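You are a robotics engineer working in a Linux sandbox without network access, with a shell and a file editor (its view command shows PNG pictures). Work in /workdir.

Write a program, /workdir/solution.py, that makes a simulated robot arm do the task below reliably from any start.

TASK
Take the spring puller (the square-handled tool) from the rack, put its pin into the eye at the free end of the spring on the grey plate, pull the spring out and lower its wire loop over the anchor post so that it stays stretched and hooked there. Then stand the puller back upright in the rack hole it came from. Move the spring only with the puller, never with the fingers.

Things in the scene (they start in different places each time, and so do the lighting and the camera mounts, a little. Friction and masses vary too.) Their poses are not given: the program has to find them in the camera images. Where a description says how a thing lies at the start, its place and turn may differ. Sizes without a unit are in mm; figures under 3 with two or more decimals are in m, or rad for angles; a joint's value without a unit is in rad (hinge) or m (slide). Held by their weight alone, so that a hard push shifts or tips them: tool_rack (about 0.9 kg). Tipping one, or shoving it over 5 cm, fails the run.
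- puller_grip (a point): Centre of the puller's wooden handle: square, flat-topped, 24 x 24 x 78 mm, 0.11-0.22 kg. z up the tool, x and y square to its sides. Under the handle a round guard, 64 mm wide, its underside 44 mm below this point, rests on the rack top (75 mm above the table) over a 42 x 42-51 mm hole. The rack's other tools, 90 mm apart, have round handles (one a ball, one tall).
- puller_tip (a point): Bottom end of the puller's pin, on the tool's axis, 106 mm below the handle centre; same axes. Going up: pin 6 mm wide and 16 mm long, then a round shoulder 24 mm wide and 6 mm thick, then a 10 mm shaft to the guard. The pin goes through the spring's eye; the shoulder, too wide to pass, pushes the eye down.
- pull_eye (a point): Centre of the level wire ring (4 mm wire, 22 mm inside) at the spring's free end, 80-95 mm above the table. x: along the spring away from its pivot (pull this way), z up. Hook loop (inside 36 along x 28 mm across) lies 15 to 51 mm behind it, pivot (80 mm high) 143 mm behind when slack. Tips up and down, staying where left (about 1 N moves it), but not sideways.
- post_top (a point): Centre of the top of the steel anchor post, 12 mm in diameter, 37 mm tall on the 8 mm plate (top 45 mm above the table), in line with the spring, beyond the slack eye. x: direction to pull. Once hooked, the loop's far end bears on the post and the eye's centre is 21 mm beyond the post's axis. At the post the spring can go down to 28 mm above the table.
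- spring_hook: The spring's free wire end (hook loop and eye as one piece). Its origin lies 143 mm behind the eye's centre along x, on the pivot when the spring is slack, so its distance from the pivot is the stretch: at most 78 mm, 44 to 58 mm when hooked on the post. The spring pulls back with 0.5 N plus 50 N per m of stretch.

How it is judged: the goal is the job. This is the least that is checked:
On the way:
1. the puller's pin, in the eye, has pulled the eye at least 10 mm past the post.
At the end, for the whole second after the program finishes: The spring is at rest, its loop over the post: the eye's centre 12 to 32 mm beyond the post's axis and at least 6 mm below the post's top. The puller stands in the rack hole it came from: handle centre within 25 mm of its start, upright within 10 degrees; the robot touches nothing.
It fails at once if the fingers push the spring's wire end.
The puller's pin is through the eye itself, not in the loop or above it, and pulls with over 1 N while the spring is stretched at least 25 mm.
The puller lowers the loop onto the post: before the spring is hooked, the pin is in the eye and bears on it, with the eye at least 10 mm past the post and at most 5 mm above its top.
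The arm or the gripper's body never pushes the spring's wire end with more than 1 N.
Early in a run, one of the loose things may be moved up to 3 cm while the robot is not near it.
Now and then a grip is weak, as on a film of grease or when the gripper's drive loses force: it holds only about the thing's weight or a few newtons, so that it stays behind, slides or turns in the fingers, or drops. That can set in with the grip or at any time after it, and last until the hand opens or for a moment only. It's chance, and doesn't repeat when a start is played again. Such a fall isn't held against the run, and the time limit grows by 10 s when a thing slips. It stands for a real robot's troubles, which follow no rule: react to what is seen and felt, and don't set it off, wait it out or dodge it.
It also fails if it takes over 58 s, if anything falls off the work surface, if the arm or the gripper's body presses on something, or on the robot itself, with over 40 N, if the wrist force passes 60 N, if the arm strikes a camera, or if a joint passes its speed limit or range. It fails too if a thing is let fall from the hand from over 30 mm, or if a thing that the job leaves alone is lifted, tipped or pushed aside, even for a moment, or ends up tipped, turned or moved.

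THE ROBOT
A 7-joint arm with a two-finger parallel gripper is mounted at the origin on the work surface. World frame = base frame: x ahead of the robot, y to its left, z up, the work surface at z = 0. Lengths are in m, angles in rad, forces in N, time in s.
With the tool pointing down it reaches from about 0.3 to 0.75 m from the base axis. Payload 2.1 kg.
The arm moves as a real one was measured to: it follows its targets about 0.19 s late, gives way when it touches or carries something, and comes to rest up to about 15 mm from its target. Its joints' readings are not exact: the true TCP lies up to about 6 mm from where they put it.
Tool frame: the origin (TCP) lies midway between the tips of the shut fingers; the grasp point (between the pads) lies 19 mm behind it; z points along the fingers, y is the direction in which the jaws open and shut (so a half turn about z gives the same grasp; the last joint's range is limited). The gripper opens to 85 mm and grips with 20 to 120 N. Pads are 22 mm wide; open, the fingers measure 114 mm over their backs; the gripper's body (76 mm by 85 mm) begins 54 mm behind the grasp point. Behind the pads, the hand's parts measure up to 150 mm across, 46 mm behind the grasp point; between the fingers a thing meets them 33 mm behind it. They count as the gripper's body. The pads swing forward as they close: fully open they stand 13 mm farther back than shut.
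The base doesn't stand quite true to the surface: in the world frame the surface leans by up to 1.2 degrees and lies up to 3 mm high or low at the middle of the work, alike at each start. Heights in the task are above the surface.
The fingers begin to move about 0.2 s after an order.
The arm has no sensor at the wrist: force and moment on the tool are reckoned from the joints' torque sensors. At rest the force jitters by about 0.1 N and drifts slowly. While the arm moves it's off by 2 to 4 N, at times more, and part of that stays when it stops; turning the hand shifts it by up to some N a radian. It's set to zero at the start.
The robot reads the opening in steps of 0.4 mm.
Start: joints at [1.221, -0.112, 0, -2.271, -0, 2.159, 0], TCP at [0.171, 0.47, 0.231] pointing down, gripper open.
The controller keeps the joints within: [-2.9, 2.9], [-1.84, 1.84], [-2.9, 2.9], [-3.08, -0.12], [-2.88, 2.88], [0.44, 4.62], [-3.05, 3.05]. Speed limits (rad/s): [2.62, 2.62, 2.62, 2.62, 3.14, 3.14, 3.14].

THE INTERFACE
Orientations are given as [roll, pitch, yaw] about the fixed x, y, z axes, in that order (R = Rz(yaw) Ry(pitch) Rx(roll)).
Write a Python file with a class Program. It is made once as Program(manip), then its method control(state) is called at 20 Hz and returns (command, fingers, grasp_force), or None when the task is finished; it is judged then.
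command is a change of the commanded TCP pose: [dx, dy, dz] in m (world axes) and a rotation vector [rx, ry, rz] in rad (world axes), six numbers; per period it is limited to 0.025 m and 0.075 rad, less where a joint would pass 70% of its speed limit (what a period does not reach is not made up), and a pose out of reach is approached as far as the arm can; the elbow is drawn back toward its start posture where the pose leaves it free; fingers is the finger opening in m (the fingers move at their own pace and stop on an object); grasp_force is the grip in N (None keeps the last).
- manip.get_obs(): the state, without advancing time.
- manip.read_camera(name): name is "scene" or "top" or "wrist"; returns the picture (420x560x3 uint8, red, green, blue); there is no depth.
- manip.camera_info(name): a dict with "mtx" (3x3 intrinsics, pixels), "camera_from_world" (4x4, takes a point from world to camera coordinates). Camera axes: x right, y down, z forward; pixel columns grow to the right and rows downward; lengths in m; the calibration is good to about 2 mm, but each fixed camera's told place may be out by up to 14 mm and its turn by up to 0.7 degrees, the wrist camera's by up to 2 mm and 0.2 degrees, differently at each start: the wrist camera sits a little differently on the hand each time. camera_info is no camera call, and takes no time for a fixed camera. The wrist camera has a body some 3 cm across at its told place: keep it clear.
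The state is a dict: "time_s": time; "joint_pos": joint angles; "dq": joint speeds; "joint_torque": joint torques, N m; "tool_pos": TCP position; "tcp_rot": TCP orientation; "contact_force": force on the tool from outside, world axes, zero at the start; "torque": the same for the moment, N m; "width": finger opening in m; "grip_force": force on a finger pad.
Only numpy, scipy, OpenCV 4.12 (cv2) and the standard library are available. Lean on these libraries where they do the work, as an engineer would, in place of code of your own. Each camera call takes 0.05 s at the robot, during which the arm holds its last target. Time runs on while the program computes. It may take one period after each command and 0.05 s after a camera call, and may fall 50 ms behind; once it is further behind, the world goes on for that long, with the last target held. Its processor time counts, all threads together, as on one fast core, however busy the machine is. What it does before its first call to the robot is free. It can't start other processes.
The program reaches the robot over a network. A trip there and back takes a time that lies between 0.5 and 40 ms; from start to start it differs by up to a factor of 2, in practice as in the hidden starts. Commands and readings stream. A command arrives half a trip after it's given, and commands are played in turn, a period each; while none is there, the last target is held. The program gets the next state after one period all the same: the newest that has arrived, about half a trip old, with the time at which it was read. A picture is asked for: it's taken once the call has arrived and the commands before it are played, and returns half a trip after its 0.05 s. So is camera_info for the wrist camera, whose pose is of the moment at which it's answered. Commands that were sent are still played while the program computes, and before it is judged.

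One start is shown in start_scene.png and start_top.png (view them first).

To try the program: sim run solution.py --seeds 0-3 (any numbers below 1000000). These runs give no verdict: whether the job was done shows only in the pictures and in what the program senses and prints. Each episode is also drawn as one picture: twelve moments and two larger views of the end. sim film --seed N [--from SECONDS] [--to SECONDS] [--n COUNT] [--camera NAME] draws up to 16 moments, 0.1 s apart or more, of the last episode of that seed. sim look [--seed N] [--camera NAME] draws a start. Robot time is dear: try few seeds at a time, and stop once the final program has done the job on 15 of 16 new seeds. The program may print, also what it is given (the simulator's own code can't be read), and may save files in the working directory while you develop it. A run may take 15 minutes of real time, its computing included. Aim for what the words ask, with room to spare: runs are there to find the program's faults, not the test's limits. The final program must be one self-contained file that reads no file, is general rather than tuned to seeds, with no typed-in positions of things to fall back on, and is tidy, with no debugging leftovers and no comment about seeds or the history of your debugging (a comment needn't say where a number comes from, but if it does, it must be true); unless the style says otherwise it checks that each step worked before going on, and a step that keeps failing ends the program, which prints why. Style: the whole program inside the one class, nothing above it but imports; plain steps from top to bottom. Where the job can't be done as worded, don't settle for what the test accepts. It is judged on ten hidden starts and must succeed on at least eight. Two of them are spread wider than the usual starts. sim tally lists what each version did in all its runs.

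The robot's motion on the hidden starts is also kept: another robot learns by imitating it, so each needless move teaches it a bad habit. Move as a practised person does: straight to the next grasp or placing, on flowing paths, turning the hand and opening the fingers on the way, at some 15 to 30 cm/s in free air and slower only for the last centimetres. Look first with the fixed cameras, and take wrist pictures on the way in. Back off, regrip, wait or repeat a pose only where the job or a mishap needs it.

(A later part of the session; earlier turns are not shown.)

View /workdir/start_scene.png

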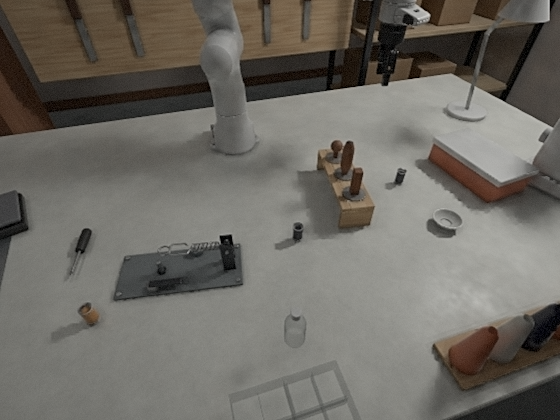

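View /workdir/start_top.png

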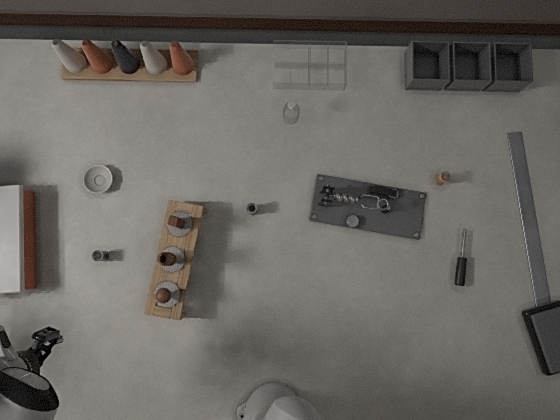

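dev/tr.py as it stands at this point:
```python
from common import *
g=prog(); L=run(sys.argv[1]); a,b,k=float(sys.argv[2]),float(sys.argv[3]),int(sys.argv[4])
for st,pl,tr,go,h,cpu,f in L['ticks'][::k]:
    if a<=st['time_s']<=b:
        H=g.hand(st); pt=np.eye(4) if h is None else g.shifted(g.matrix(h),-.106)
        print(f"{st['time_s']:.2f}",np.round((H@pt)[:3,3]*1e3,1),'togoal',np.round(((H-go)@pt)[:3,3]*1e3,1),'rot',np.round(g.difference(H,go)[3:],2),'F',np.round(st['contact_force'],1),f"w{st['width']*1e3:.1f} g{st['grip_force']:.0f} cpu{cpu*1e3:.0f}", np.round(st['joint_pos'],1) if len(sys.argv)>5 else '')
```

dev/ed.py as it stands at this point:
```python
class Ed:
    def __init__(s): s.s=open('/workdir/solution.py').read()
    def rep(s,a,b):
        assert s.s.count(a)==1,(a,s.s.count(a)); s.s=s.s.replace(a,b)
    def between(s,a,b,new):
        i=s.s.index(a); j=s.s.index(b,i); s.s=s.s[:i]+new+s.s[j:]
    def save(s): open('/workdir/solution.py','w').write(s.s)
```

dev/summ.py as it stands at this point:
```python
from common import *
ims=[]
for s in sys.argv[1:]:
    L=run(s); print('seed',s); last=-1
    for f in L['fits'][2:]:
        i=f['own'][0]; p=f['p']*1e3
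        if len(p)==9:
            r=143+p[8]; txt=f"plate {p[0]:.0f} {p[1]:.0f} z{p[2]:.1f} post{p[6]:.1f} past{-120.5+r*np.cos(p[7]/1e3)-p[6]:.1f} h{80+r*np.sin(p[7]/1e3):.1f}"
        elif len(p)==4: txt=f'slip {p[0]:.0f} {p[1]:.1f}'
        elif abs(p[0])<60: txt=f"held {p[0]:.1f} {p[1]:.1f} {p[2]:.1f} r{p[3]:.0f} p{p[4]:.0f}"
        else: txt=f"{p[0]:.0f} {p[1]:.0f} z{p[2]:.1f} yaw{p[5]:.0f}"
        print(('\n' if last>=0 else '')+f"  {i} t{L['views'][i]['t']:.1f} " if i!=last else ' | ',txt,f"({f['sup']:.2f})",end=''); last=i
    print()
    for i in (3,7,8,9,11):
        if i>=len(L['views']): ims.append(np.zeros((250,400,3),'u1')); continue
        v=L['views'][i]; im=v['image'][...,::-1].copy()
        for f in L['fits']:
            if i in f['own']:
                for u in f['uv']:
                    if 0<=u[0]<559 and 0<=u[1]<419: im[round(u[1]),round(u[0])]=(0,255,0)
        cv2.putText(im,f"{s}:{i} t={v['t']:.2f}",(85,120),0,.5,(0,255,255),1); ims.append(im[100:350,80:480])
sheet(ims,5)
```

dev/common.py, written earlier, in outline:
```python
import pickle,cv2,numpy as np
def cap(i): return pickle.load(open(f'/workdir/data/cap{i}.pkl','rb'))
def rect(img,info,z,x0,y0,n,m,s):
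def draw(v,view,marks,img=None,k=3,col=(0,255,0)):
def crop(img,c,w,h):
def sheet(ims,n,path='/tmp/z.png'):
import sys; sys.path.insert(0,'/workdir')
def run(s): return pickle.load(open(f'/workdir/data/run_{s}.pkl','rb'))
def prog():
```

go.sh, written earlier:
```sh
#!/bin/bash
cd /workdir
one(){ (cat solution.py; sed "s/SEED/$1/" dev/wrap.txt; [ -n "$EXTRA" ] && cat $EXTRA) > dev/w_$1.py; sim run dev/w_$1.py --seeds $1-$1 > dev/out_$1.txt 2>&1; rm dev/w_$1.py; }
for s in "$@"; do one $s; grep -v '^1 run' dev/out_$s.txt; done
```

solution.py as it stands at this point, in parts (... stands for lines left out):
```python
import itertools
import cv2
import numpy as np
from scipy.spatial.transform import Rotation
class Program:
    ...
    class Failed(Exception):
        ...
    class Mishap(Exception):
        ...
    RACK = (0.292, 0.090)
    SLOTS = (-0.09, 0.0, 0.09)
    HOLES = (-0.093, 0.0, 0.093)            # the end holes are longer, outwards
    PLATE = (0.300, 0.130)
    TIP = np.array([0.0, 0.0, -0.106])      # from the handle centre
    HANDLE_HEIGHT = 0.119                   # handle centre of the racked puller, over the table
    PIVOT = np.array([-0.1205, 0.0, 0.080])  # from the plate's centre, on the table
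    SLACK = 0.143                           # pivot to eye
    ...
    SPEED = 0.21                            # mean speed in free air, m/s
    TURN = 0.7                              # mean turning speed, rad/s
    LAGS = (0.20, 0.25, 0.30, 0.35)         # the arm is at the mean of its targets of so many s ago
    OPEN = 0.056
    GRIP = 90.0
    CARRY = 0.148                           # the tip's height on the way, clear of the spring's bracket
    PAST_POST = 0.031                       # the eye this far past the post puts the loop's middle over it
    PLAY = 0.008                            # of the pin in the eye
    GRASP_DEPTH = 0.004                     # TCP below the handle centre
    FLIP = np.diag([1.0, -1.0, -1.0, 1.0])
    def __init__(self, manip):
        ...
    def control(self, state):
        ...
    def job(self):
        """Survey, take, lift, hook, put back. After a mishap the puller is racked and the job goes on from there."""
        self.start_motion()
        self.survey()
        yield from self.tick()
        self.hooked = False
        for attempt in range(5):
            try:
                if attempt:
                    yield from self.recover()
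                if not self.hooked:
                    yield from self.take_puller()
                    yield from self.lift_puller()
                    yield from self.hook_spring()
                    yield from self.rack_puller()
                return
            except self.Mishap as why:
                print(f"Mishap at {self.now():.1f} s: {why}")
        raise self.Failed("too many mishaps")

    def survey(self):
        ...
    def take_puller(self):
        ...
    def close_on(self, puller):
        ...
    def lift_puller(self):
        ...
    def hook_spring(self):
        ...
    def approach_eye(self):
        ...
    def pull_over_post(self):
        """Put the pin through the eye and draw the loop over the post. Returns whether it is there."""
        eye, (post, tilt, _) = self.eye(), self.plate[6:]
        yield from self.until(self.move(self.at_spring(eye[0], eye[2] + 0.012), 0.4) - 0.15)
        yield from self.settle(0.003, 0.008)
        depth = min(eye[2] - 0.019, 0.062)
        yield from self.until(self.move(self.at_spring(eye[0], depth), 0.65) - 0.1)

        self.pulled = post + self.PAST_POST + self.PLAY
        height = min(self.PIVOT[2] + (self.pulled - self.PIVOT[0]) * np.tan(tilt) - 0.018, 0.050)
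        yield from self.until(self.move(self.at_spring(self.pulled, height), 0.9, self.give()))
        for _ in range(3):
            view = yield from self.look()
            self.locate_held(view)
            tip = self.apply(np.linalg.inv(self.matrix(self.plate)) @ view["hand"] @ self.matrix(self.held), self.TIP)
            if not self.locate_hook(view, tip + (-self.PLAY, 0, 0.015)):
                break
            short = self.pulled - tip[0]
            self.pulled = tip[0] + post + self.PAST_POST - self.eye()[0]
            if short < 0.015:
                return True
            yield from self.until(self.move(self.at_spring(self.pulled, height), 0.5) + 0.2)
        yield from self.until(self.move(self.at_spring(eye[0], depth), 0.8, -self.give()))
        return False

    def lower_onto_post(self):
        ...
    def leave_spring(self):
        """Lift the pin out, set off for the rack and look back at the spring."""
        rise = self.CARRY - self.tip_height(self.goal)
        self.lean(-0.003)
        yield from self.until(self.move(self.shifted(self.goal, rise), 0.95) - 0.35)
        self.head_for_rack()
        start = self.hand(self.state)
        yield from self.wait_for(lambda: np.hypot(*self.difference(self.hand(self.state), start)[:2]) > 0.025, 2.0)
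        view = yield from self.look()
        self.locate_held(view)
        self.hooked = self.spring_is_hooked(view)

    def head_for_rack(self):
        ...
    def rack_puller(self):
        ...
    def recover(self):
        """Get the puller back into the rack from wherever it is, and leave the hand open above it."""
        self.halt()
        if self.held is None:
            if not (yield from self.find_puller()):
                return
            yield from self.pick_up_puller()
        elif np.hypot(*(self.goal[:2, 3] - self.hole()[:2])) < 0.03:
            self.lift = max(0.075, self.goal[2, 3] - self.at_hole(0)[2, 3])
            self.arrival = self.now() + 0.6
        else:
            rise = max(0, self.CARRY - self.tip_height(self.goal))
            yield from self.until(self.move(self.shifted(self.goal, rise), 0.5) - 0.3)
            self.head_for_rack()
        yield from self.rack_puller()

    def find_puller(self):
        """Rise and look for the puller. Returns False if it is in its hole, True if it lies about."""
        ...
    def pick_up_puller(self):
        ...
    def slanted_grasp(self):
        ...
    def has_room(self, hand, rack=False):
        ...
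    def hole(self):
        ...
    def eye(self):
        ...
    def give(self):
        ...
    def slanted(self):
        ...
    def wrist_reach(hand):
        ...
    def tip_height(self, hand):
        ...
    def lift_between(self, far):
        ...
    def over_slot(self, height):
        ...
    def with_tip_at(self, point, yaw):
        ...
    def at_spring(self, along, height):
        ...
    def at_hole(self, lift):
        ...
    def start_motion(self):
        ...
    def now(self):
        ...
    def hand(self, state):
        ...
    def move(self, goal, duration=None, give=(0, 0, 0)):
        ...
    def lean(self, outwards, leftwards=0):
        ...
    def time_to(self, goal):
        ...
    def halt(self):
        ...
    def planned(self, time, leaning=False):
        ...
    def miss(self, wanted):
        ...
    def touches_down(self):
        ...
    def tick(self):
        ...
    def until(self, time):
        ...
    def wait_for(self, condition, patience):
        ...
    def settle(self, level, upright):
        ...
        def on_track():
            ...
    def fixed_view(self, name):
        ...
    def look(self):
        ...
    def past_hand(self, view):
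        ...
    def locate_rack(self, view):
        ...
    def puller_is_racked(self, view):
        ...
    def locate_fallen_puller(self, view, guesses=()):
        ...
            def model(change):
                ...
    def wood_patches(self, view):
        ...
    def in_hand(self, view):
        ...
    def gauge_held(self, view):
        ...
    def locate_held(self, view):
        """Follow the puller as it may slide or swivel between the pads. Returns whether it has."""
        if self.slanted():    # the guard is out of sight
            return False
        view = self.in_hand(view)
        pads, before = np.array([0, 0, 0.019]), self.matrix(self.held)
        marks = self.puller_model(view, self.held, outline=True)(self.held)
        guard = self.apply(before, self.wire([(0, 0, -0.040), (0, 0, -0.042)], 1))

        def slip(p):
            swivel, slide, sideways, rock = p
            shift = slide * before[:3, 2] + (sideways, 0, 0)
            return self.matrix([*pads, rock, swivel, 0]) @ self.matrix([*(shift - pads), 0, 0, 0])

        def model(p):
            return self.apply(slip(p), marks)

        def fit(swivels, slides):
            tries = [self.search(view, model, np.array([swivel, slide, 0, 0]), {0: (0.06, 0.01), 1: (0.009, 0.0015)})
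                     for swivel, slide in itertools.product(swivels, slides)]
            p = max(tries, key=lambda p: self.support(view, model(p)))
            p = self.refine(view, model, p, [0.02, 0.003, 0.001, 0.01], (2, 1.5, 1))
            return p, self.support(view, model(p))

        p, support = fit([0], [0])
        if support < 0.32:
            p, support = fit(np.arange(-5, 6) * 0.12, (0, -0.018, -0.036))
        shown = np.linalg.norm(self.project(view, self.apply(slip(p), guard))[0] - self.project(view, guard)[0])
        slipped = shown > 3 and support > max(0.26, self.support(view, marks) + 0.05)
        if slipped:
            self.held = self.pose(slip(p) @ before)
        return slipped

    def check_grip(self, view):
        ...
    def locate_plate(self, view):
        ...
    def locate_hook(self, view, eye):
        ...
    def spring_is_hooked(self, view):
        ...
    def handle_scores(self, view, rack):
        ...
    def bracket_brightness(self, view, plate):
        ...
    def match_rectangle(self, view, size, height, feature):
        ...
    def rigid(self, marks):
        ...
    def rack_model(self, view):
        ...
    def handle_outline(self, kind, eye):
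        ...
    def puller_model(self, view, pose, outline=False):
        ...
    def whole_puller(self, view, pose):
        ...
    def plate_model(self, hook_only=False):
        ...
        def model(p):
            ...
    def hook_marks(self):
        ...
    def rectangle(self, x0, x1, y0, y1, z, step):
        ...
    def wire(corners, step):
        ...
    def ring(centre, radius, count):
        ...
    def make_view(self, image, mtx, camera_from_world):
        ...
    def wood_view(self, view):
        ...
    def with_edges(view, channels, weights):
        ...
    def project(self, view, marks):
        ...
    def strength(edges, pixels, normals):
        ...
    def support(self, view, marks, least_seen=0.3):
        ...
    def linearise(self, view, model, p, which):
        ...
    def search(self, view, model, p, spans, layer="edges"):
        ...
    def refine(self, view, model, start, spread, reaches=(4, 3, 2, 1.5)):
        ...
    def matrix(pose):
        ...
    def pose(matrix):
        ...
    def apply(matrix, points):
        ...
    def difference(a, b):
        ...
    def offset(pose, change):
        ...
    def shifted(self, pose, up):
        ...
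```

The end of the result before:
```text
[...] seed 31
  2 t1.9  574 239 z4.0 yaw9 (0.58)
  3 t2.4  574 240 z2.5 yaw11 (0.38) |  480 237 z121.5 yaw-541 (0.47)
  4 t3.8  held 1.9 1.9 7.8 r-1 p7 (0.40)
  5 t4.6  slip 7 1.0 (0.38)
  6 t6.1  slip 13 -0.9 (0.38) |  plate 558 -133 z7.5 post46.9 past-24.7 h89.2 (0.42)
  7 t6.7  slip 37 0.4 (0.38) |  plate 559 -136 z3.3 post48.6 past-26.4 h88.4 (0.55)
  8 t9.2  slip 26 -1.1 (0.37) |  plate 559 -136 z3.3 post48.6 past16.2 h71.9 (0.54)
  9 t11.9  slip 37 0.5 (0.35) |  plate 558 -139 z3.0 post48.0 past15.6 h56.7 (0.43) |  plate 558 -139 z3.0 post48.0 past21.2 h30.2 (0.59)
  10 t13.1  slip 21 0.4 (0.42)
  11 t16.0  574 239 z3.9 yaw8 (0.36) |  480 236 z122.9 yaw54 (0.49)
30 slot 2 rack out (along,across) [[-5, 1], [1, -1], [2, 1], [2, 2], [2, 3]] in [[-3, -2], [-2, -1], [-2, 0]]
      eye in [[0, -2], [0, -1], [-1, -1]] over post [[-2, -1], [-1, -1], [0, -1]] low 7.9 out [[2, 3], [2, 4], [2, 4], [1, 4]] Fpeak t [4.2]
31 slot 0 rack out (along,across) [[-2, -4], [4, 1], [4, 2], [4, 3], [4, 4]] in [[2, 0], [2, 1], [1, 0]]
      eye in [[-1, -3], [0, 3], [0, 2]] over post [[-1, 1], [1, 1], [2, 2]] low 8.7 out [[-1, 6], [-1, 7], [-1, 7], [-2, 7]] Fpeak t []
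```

```bash
cd /workdir/dev && cat dr.py; python3 tr.py 31 9.6 12.2 2; python3 dr.py 13 16 19 20 15 | grep eye
```

```text
from common import *
g=prog()
for s in sys.argv[1:]:
    L=run(s); T=[(st['time_s'],(g.hand(st)@g.shifted(g.matrix(h),-.106))[:3,3],st) for st,pl,tr,go,h,*_ in L['ticks'] if h is not None]
    V=[v for v in L['views'] if v['name']=='wrist' and v['held'] is not None]
    g.rack=V[1]['rack']; g.slot=V[1]['slot']; Rk=g.matrix(g.rack)[:2,:2]; hole=g.hole()
    def at(P,zs,f): return [np.round(f(next(p for p in P if p[2]>z))*1e3).astype(int).tolist() for z in zs]
    P=[p for t,p,_ in T]
    print(s,'slot',g.slot,'rack out (along,across)',at(P,hole[2]+np.array([0,.025,.038,.05,.062]),lambda p:(p-hole)[:2]@Rk),end=' ')
    Q=P[::-1]; print('in',at(Q,hole[2]+np.array([.075,.06,.045]),lambda p:(p-hole)[:2]@Rk))
    pl=V[4]['plate']; M=np.linalg.inv(g.matrix(pl)); Q=[g.apply(M,p)-[pl[6],0,0] for p in P]; Q=[q for q in Q if abs(q[1])<.03 and abs(q[0])<.06]
    k=np.argmin([q[2] for q in Q]); e=-.1205+.143-pl[6]
    print('      eye in',at(Q[:k][::-1],[.1,.09,.08],lambda p:p[:2]-[e,0]),'over post',at(Q[:k][::-1],[.04,.03,.02],lambda p:p[:2]-[.039,0]),'low',round(Q[k][2]*1e3,1),'out',at(Q[k:],[.018,.022,.027,.033],lambda p:p[:2]-[.021,0]),
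      'Fpeak t',[round(t,1) for t,p,st in T if np.linalg.norm(st['contact_force'])>8.5])
9.67 [557.8 -221.1 51.1] togoal [0.1 4.8 36.5] rot [0 0.02 -0.02] F [-0.3 2.1 -1.8] w23.4 g87 cpu0 
9.77 [557.7 -221.1 49.4] togoal [0.1 4.9 34.9] rot [0.01 0.02 -0.02] F [-0.3 2.8 -1.9] w23.4 g87 cpu2 
9.87 [557.9 -222.4 45.4] togoal [0.2 3.6 30.8] rot [0.01 0.02 -0.02] F [0.4 2.1 -1.9] w23.4 g87 cpu3 
9.97 [558.2 -224.1 38.6] togoal [0.5 1.9 24.1] rot [0.01 0.02 -0.02] F [0.4 1.1 -2.3] w23.4 g87 cpu0 
10.07 [558.5 -225.3 30.1] togoal [0.4 -18.9 13] rot [0.01 0.02 -0.02] F [-0.2 1.6 -2.3] w23.4 g87 cpu0 
10.17 [558.8 -225.8 21.7] togoal [0.6 -19.3 4.6] rot [0.01 0.02 -0.02] F [-0.1 2.3 -1.7] w23.4 g87 cpu0 
10.27 [558.9 -225.4 15.6] togoal [0.8 -19 -1.5] rot [0.01 0.03 -0.02] F [-0.1 2.5 -1.6] w23.4 g87 cpu2 
10.37 [559.1 -223.8 13.2] togoal [1 -17.4 -3.9] rot [0.01 0.03 -0.02] F [-1 1.6 -1.9] w23.4 g87 cpu0 
10.47 [559.9 -220 12.4] togoal [1.8 -13.6 -4.7] rot [0.01 0.03 -0.01] F [-1 0.5 -1.5] w23.4 g87 cpu1 
10.57 [560.5 -214 11.7] togoal [2.4 -7.6 -5.4] rot [0.01 0.03 -0.01] F [-1.2 -2.1 -2.5] w23.4 g87 cpu2 
10.67 [561.4 -211 12.6] togoal [3.2 -4.6 -4.5] rot [0.01 0.02 -0.01] F [-1.5 -2.8 -3.7] w23.4 g86 cpu2 
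10.77 [561 -209 13.8] togoal [2.8 -2.5 -137.3] rot [0.01 0.02 -0.01] F [-0.9 -2.8 -4] w23.4 g86 cpu0 
10.87 [560.6 -208.6 14.8] togoal [2.4 -2.2 -136.3] rot [0.01 0.02 -0.01] F [-0.1 -2.6 -4.1] w23.4 g86 cpu2 
10.97 [560.6 -207.6 16.1] togoal [2.5 -1.2 -135] rot [0.01 0.01 -0.01] F [-0.3 -2.1 -4.3] w23.4 g86 cpu0 
11.07 [561.9 -205.7 19.4] togoal [3.8 0.7 -131.7] rot [0.01 0.01 -0.01] F [-0.2 -1.3 -4.9] w23.4 g86 cpu0 
11.17 [564.6 -204.7 27.4] togoal [6.4 1.7 -123.7] rot [0.01 0 -0.01] F [-0.6 -1.1 -4.7] w23.4 g87 cpu2 
11.27 [564.4 -203.9 40.9] togoal [6.2 2.5 -110.2] rot [0.01 -0 -0.01] F [1.3 -1.1 -5.3] w23.4 g87 cpu2 
11.37 [562.1 -203.3 59.9] togoal [80.2 -442.2 -91.3] rot [0.01 -0 -0.04] F [1.2 -1.9 -4.4] w23.4 g87 cpu2 
11.47 [560.3 -203.3 83] togoal [78.3 -442.1 -68.2] rot [0.01 -0.01 -0.04] F [0.8 -0.5 -3.8] w23.4 g87 cpu0 
11.57 [559.4 -203.2 106.8] togoal [77.5 -442 -44.4] rot [0.01 -0.01 -0.04] F [1 -2.2 -2.8] w23.4 g87 cpu1 
11.67 [558.8 -200.9 127.7] togoal [76.8 -439.8 -23.5] rot [0.01 -0.01 -0.04] F [-0 -2.2 -3.1] w23.4 g87 cpu2 
11.77 [558 -194.3 142.7] togoal [76 -433.1 -8.5] rot [0.01 -0.02 -0.04] F [-0.9 -1.9 -2.2] w23.4 g87 cpu0 
11.87 [557.6 -183.3 151.4] togoal [75.7 -422.1 0.2] rot [0.02 -0.02 -0.04] F [-0.5 -2.1 -0.4] w23.4 g87 cpu0 
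12.03 [554.8 -154.6 152.4] togoal [72.9 -393.4 1.2] rot [0.02 -0.01 -0.04] F [0.7 -3.5 -2.5] w23.4 g87 cpu44 
12.13 [550.3 -135 150] togoal [68.3 -373.8 -1.2] rot [0.02 0 -0.03] F [1.3 -3.7 -3.3] w23.4 g87 cpu2 
      eye in [[-3, -3], [-1, -3], [0, -3]] over post [[-2, -1], [2, 0], [0, 0]] low 8.2 out [[3, 1], [3, 2], [3, 3], [2, 2]] Fpeak t [3.8, 9.3]
      eye in [[-10, 7], [-11, 7], [-10, 7]] over post [[-10, 6], [-9, 7], [-8, 7]] low 13.5 out [[-8, 9], [-8, 11], [-8, 13], [-8, 13]] Fpeak t [3.9]
      eye in [[2, -7], [1, 0], [1, 1]] over post [[-1, -1], [0, -1], [0, -1]] low 11.9 out [[-1, 1], [-2, 1], [-2, 0], [-3, -1]] Fpeak t [4.1]
      eye in [[-10, -3], [-9, 0], [-8, 0]] over post [[-13, -3], [-13, -3], [-13, -3]] low 13.3 out [[-9, 0], [-9, 1], [-8, 2], [-8, 3]] Fpeak t [4.0, 14.2]
      eye in [[0, -1], [-1, 0], [-1, 0]] over post [[-2, -1], [0, -1], [1, -1]] low 11.0 out [[1, 1], [1, 3], [1, 4], [1, 4]] Fpeak t [3.5]
```

```bash
cd /workdir/dev && python3 - <<'X'
from ed import Ed
e=Ed()
e.rep("        self.lean(-0.003)\n","        self.lean(-0.006)\n")
e.rep('''                    yield from self.rack_puller()
                return
''','''                    yield from self.rack_puller()
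                past, _, height = 1000 * (self.eye() - (self.plate[6], 0, 0))
                print(f"Done: the eye was seen {past:.0f} mm past the post, {height:.0f} mm high; the puller is racked.")
                return
''')
e.rep('''{past:.0f} mm past the post, {height:.0f} mm high; the puller is racked.")''','''{past:.0f} mm past the post, {height:.0f} mm high; puller racked.")''')
e.save()
X
cd ..; awk 'length>120{print FILENAME":"FNR": "length}' solution.py; sim run solution.py --seeds 100-103
```

```text
seed 100: ran (16.48 s, 0.11 s of it while the program computed)
  peaks (forces smoothed over 0.04 s; joint_speed as a share of its limit): {'wrist_N': 5.8, 'joint_speed': 0.19}
  printed:
    Done: the eye was seen 21 mm past the post, 29 mm high; puller racked.
seed 101: ran (17.32 s, 0.11 s of it while the program computed)
  peaks (forces smoothed over 0.04 s; joint_speed as a share of its limit): {'wrist_N': 7.01, 'joint_speed': 0.19}
  printed:
    Done: the eye was seen 21 mm past the post, 30 mm high; puller racked.
seed 102: ran (25.5 s, 0.09 s of it while the program computed)
  peaks (forces smoothed over 0.04 s; joint_speed as a share of its limit): {'wrist_N': 4.75, 'joint_speed': 0.19}
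  printed:
    Mishap at 5.7 s: the puller has slipped in the fingers
    Done: the eye was seen 20 mm past the post, 29 mm high; puller racked.
seed 103: ran (16.72 s, 0.1 s of it while the program computed)
  peaks (forces smoothed over 0.04 s; joint_speed as a share of its limit): {'wrist_N': 5.16, 'joint_speed': 0.35}
  printed:
    Done: the eye was seen 20 mm past the post, 31 mm high; puller racked.
seed 100 drawn, picture: /workdir/pics/film_66_100.png
seed 101 drawn, picture: /workdir/pics/film_66_101.png
seed 102 drawn, picture: /workdir/pics/film_66_102.png
seed 103 drawn, picture: /workdir/pics/film_66_103.png
4 run
```

View /workdir/pics/film_66_102.png

```bash
cd /workdir; sim tally | tail -3; sim film --seed 102 --from 3.6 --to 9 --n 16 --camera wrist
```

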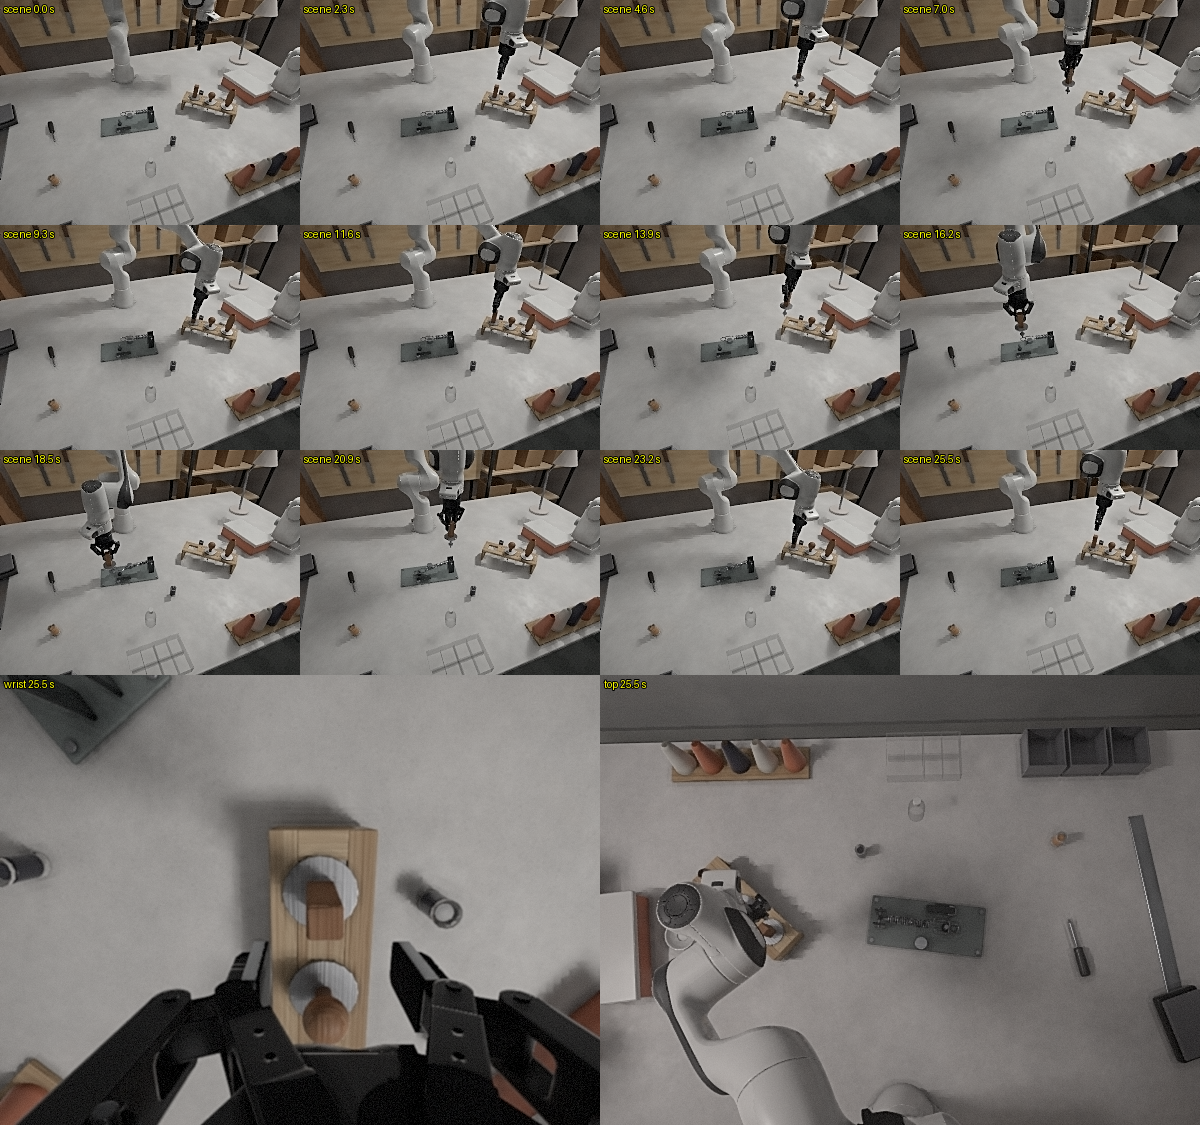

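```text
version 47, dev/w_30.py: 1 runs, on seeds 30; peak wrist force 6 N, highest fall 0 mm, largest shift of a thing to be left alone 8 mm
version 48, dev/w_31.py: 1 runs, on seeds 31; peak wrist force 4 N, highest fall 0 mm, largest shift of a thing to be left alone 1 mm
version 49, solution.py as it stands: 4 runs, on seeds 100-103; peak wrist force 7 N, highest fall 1 mm, largest shift of a thing to be left alone 7 mm
picture: /workdir/pics/part_0_102.png
```

View /workdir/pics/part_0_102.png

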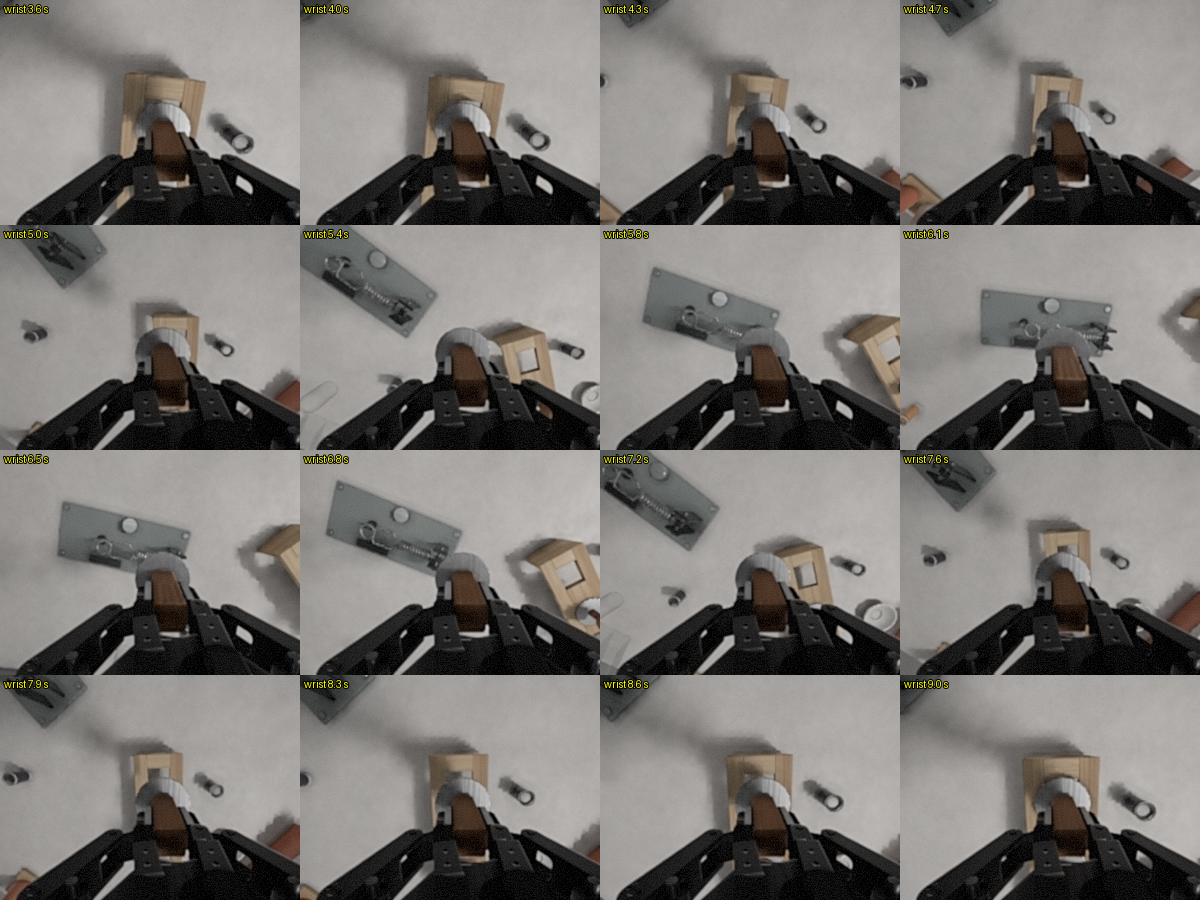

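```bash
cd /workdir/dev; ./go.sh 102; python3 summ.py 102; ls -lt ../data/run_* | head -30
```

```text
seed 102: ran (25.6 s, 0.06 s of it while the program computed)
  peaks (forces smoothed over 0.04 s; joint_speed as a share of its limit): {'wrist_N': 4.75, 'joint_speed': 0.19}
  printed:
    Mishap at 5.7 s: the puller has slipped in the fingers
    Done: the eye was seen 21 mm past the post, 27 mm high; puller racked.
seed 102 drawn, picture: /workdir/pics/film_67_102.png
seed 102
  2 t1.5  520 377 z2.9 yaw795 (0.53)
  3 t2.0  518 377 z5.3 yaw804 (0.40) |  455 316 z124.3 yaw914 (0.53)
  4 t3.4  held 0.7 -0.2 8.2 r8 p-19 (0.48)
  5 t4.2  slip 6 -0.0 (0.42)
  6 t5.6  slip -0 -5.8 (0.43)
  7 t7.2  slip 21 5.5 (0.47)
  8 t9.9  518 376 z2.1 yaw804 (0.34) |  454 309 z121.2 yaw818 (0.55)
  9 t10.3  519 377 z1.6 yaw806 (0.34)
  10 t10.8  519 377 z3.1 yaw806 (0.33) |  454 309 z122.1 yaw809 (0.56)
  11 t12.2  held 1.9 -0.0 5.9 r9 p-16 (0.50)
  12 t13.0  slip 7 0.9 (0.43)
  13 t14.4  slip 20 -0.4 (0.43) |  plate 465 -77 z2.2 post47.7 past-25.3 h84.3 (0.46)
  14 t15.1  slip -18 -2.7 (0.40) |  plate 463 -79 z1.3 post49.1 past-26.6 h82.2 (0.50)
  15 t17.6  slip 8 0.2 (0.42) |  plate 463 -79 z1.3 post49.1 past16.4 h66.4 (0.51)
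  16 t20.2  slip 17 -0.2 (0.43) |  plate 462 -81 z0.9 post48.6 past16.0 h57.6 (0.43) |  plate 462 -81 z0.9 post48.6 past20.7 h26.5 (0.37)
  17 t21.5  slip 9 1.0 (0.49)
  18 t24.0  518 376 z2.2 yaw805 (0.34) |  455 308 z121.2 yaw812 (0.55)
-rw-r--r-- 1 agent agent 15367145 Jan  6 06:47 ../data/run_102.pkl
-rw-r--r-- 1 agent agent 10246111 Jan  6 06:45 ../data/run_31.pkl
-rw-r--r-- 1 agent agent 10238293 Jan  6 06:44 ../data/run_30.pkl
-rw-r--r-- 1 agent agent 18731575 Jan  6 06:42 ../data/run_21.pkl
-rw-r--r-- 1 agent agent 15434647 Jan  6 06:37 ../data/run_20.pkl
-rw-r--r-- 1 agent agent 10235549 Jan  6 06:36 ../data/run_13.pkl
-rw-r--r-- 1 agent agent  8730094 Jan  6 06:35 ../data/run_17.pkl
-rw-r--r-- 1 agent agent  6539904 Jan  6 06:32 ../data/run_18.pkl
-rw-r--r-- 1 agent agent 14573663 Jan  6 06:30 ../data/run_16.pkl
-rw-r--r-- 1 agent agent 11678212 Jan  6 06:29 ../data/run_14.pkl
-rw-r--r-- 1 agent agent 11672299 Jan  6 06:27 ../data/run_15.pkl
-rw-r--r-- 1 agent agent 10232392 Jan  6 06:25 ../data/run_19.pkl
-rw-r--r-- 1 agent agent 10902583 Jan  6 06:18 ../data/run_9.pkl
-rw-r--r-- 1 agent agent  9486682 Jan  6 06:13 ../data/run_12.pkl
-rw-r--r-- 1 agent agent  9472188 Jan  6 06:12 ../data/run_11.pkl
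-rw-r--r-- 1 agent agent  9485997 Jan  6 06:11 ../data/run_10.pkl
-rw-r--r-- 1 agent agent  9502025 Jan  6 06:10 ../data/run_8.pkl
-rw-r--r-- 1 agent agent  9476963 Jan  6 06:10 ../data/run_7.pkl
-rw-r--r-- 1 agent agent  8725211 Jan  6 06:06 ../data/run_t4.pkl
-rw-r--r-- 1 agent agent  8745113 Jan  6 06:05 ../data/run_t2.pkl
-rw-r--r-- 1 agent agent 10154727 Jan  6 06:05 ../data/run_4.pkl
-rw-r--r-- 1 agent agent 10190935 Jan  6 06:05 ../data/run_2.pkl
-rw-r--r-- 1 agent agent 10176315 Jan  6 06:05 ../data/run_6.pkl
-rw-r--r-- 1 agent agent 10186230 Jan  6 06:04 ../data/run_5.pkl
-rw-r--r-- 1 agent agent 10179577 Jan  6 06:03 ../data/run_3.pkl
-rw-r--r-- 1 agent agent 10158953 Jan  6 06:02 ../data/run_1.pkl
-rw-r--r-- 1 agent agent 11643693 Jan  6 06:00 ../data/run_0.pkl
```

```bash
cd /workdir/dev; cat > t14.py <<'X'
from common import *
import solution, inspect, textwrap
src=textwrap.dedent(inspect.getsource(solution.Program.locate_held)).replace("    if slipped:\n","    self.dbg=(p,shown,support,self.support(view,marks),self.project(view,marks)[0],self.project(view,model(p))[0])\n    if slipped:\n")
ns=dict(vars(solution)); exec(src,ns); solution.Program.locate_held=ns['locate_held']
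rows=[]
for s in '0 1 2 3 4 5 6 7 8 9 10 11 12 13 14 15 16 19 20 21 30 31 102'.split():
    L=run(s); g=prog(); g.mount=L['mount']
    for i,v in enumerate(L['views']):
        if v['name']=='wrist' and v['held'] is not None and any(i in f['own'] and len(f['p'])==4 for f in L['fits']):
            w=view(g,v); 
            # the logged held array is the one at the time of the look
            r=g.locate_held(w); rows.append((g.dbg[1],s,i,r,*g.dbg,v['image']))
rows.sort(key=lambda r:-r[0]); print(len(rows)); ims=[]
for r in rows[:16]:
    print(r[1],r[2],r[3],np.round(r[4]*1e3,1),f"shown {r[5]:.1f} sup {r[6]:.2f} vs {r[7]:.2f}")
    im=cv2.resize(r[-1][170:370,220:400,::-1],None,fx=2.5,fy=2.5,interpolation=cv2.INTER_CUBIC)
    for uv,c in((r[8],(0,0,255)),(r[9],(0,255,0))):
        for u in uv: cv2.circle(im,tuple(int(x) for x in (u+.5-(220,170))*2.5),1,c,-1)
    cv2.putText(im,f"{r[1]}:{r[2]}",(5,20),0,.6,(0,255,255),1); ims.append(im)
sheet(ims[:8],4)
X
python3 t14.py
```

View /tmp/z.png

```text
71
16 5 False [416.8 4.5 -0 6.6] shown 28.9 sup 0.21 vs 0.03
16 6 False [416.8 4.5 -0 6.6] shown 28.9 sup 0.21 vs 0.03
20 6 True [-9 -23 0.1 3.2] shown 11.3 sup 0.43 vs 0.14
102 6 True [-0.2 -5.8 -0 -4.2] shown 3.6 sup 0.43 vs 0.37
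21 16 False [35.6 9.5 -0 -1.2] shown 3.3 sup 0.39 vs 0.41
31 8 False [25.6 -1.1 -0.2 3.2] shown 3.1 sup 0.37 vs 0.33
31 9 False [37.4 0.5 -0.1 5.2] shown 3.0 sup 0.35 vs 0.36
31 7 False [37 0.4 -0.1 4.7] shown 3.0 sup 0.38 vs 0.37
13 9 False [24.6 -0.6 -0.2 1.9] shown 2.8 sup 0.38 vs 0.34
15 6 False [21.2 -1.6 0.1 -2.5] shown 2.7 sup 0.35 vs 0.33
19 10 False [48.3 9.9 -0.2 2.6] shown 2.6 sup 0.38 vs 0.39
13 8 False [28.2 0.1 -0 -1.6] shown 2.4 sup 0.36 vs 0.33
30 10 False [34.3 7.1 0.2 -2.4] shown 2.2 sup 0.48 vs 0.44
9 6 False [29.3 7 -0 -3] shown 2.1 sup 0.41 vs 0.38
31 6 False [13.4 -0.9 -0.3 -2.1] shown 2.1 sup 0.38 vs 0.35
15 8 False [15.4 -1.3 0 0.8] shown 2.1 sup 0.38 vs 0.36
```

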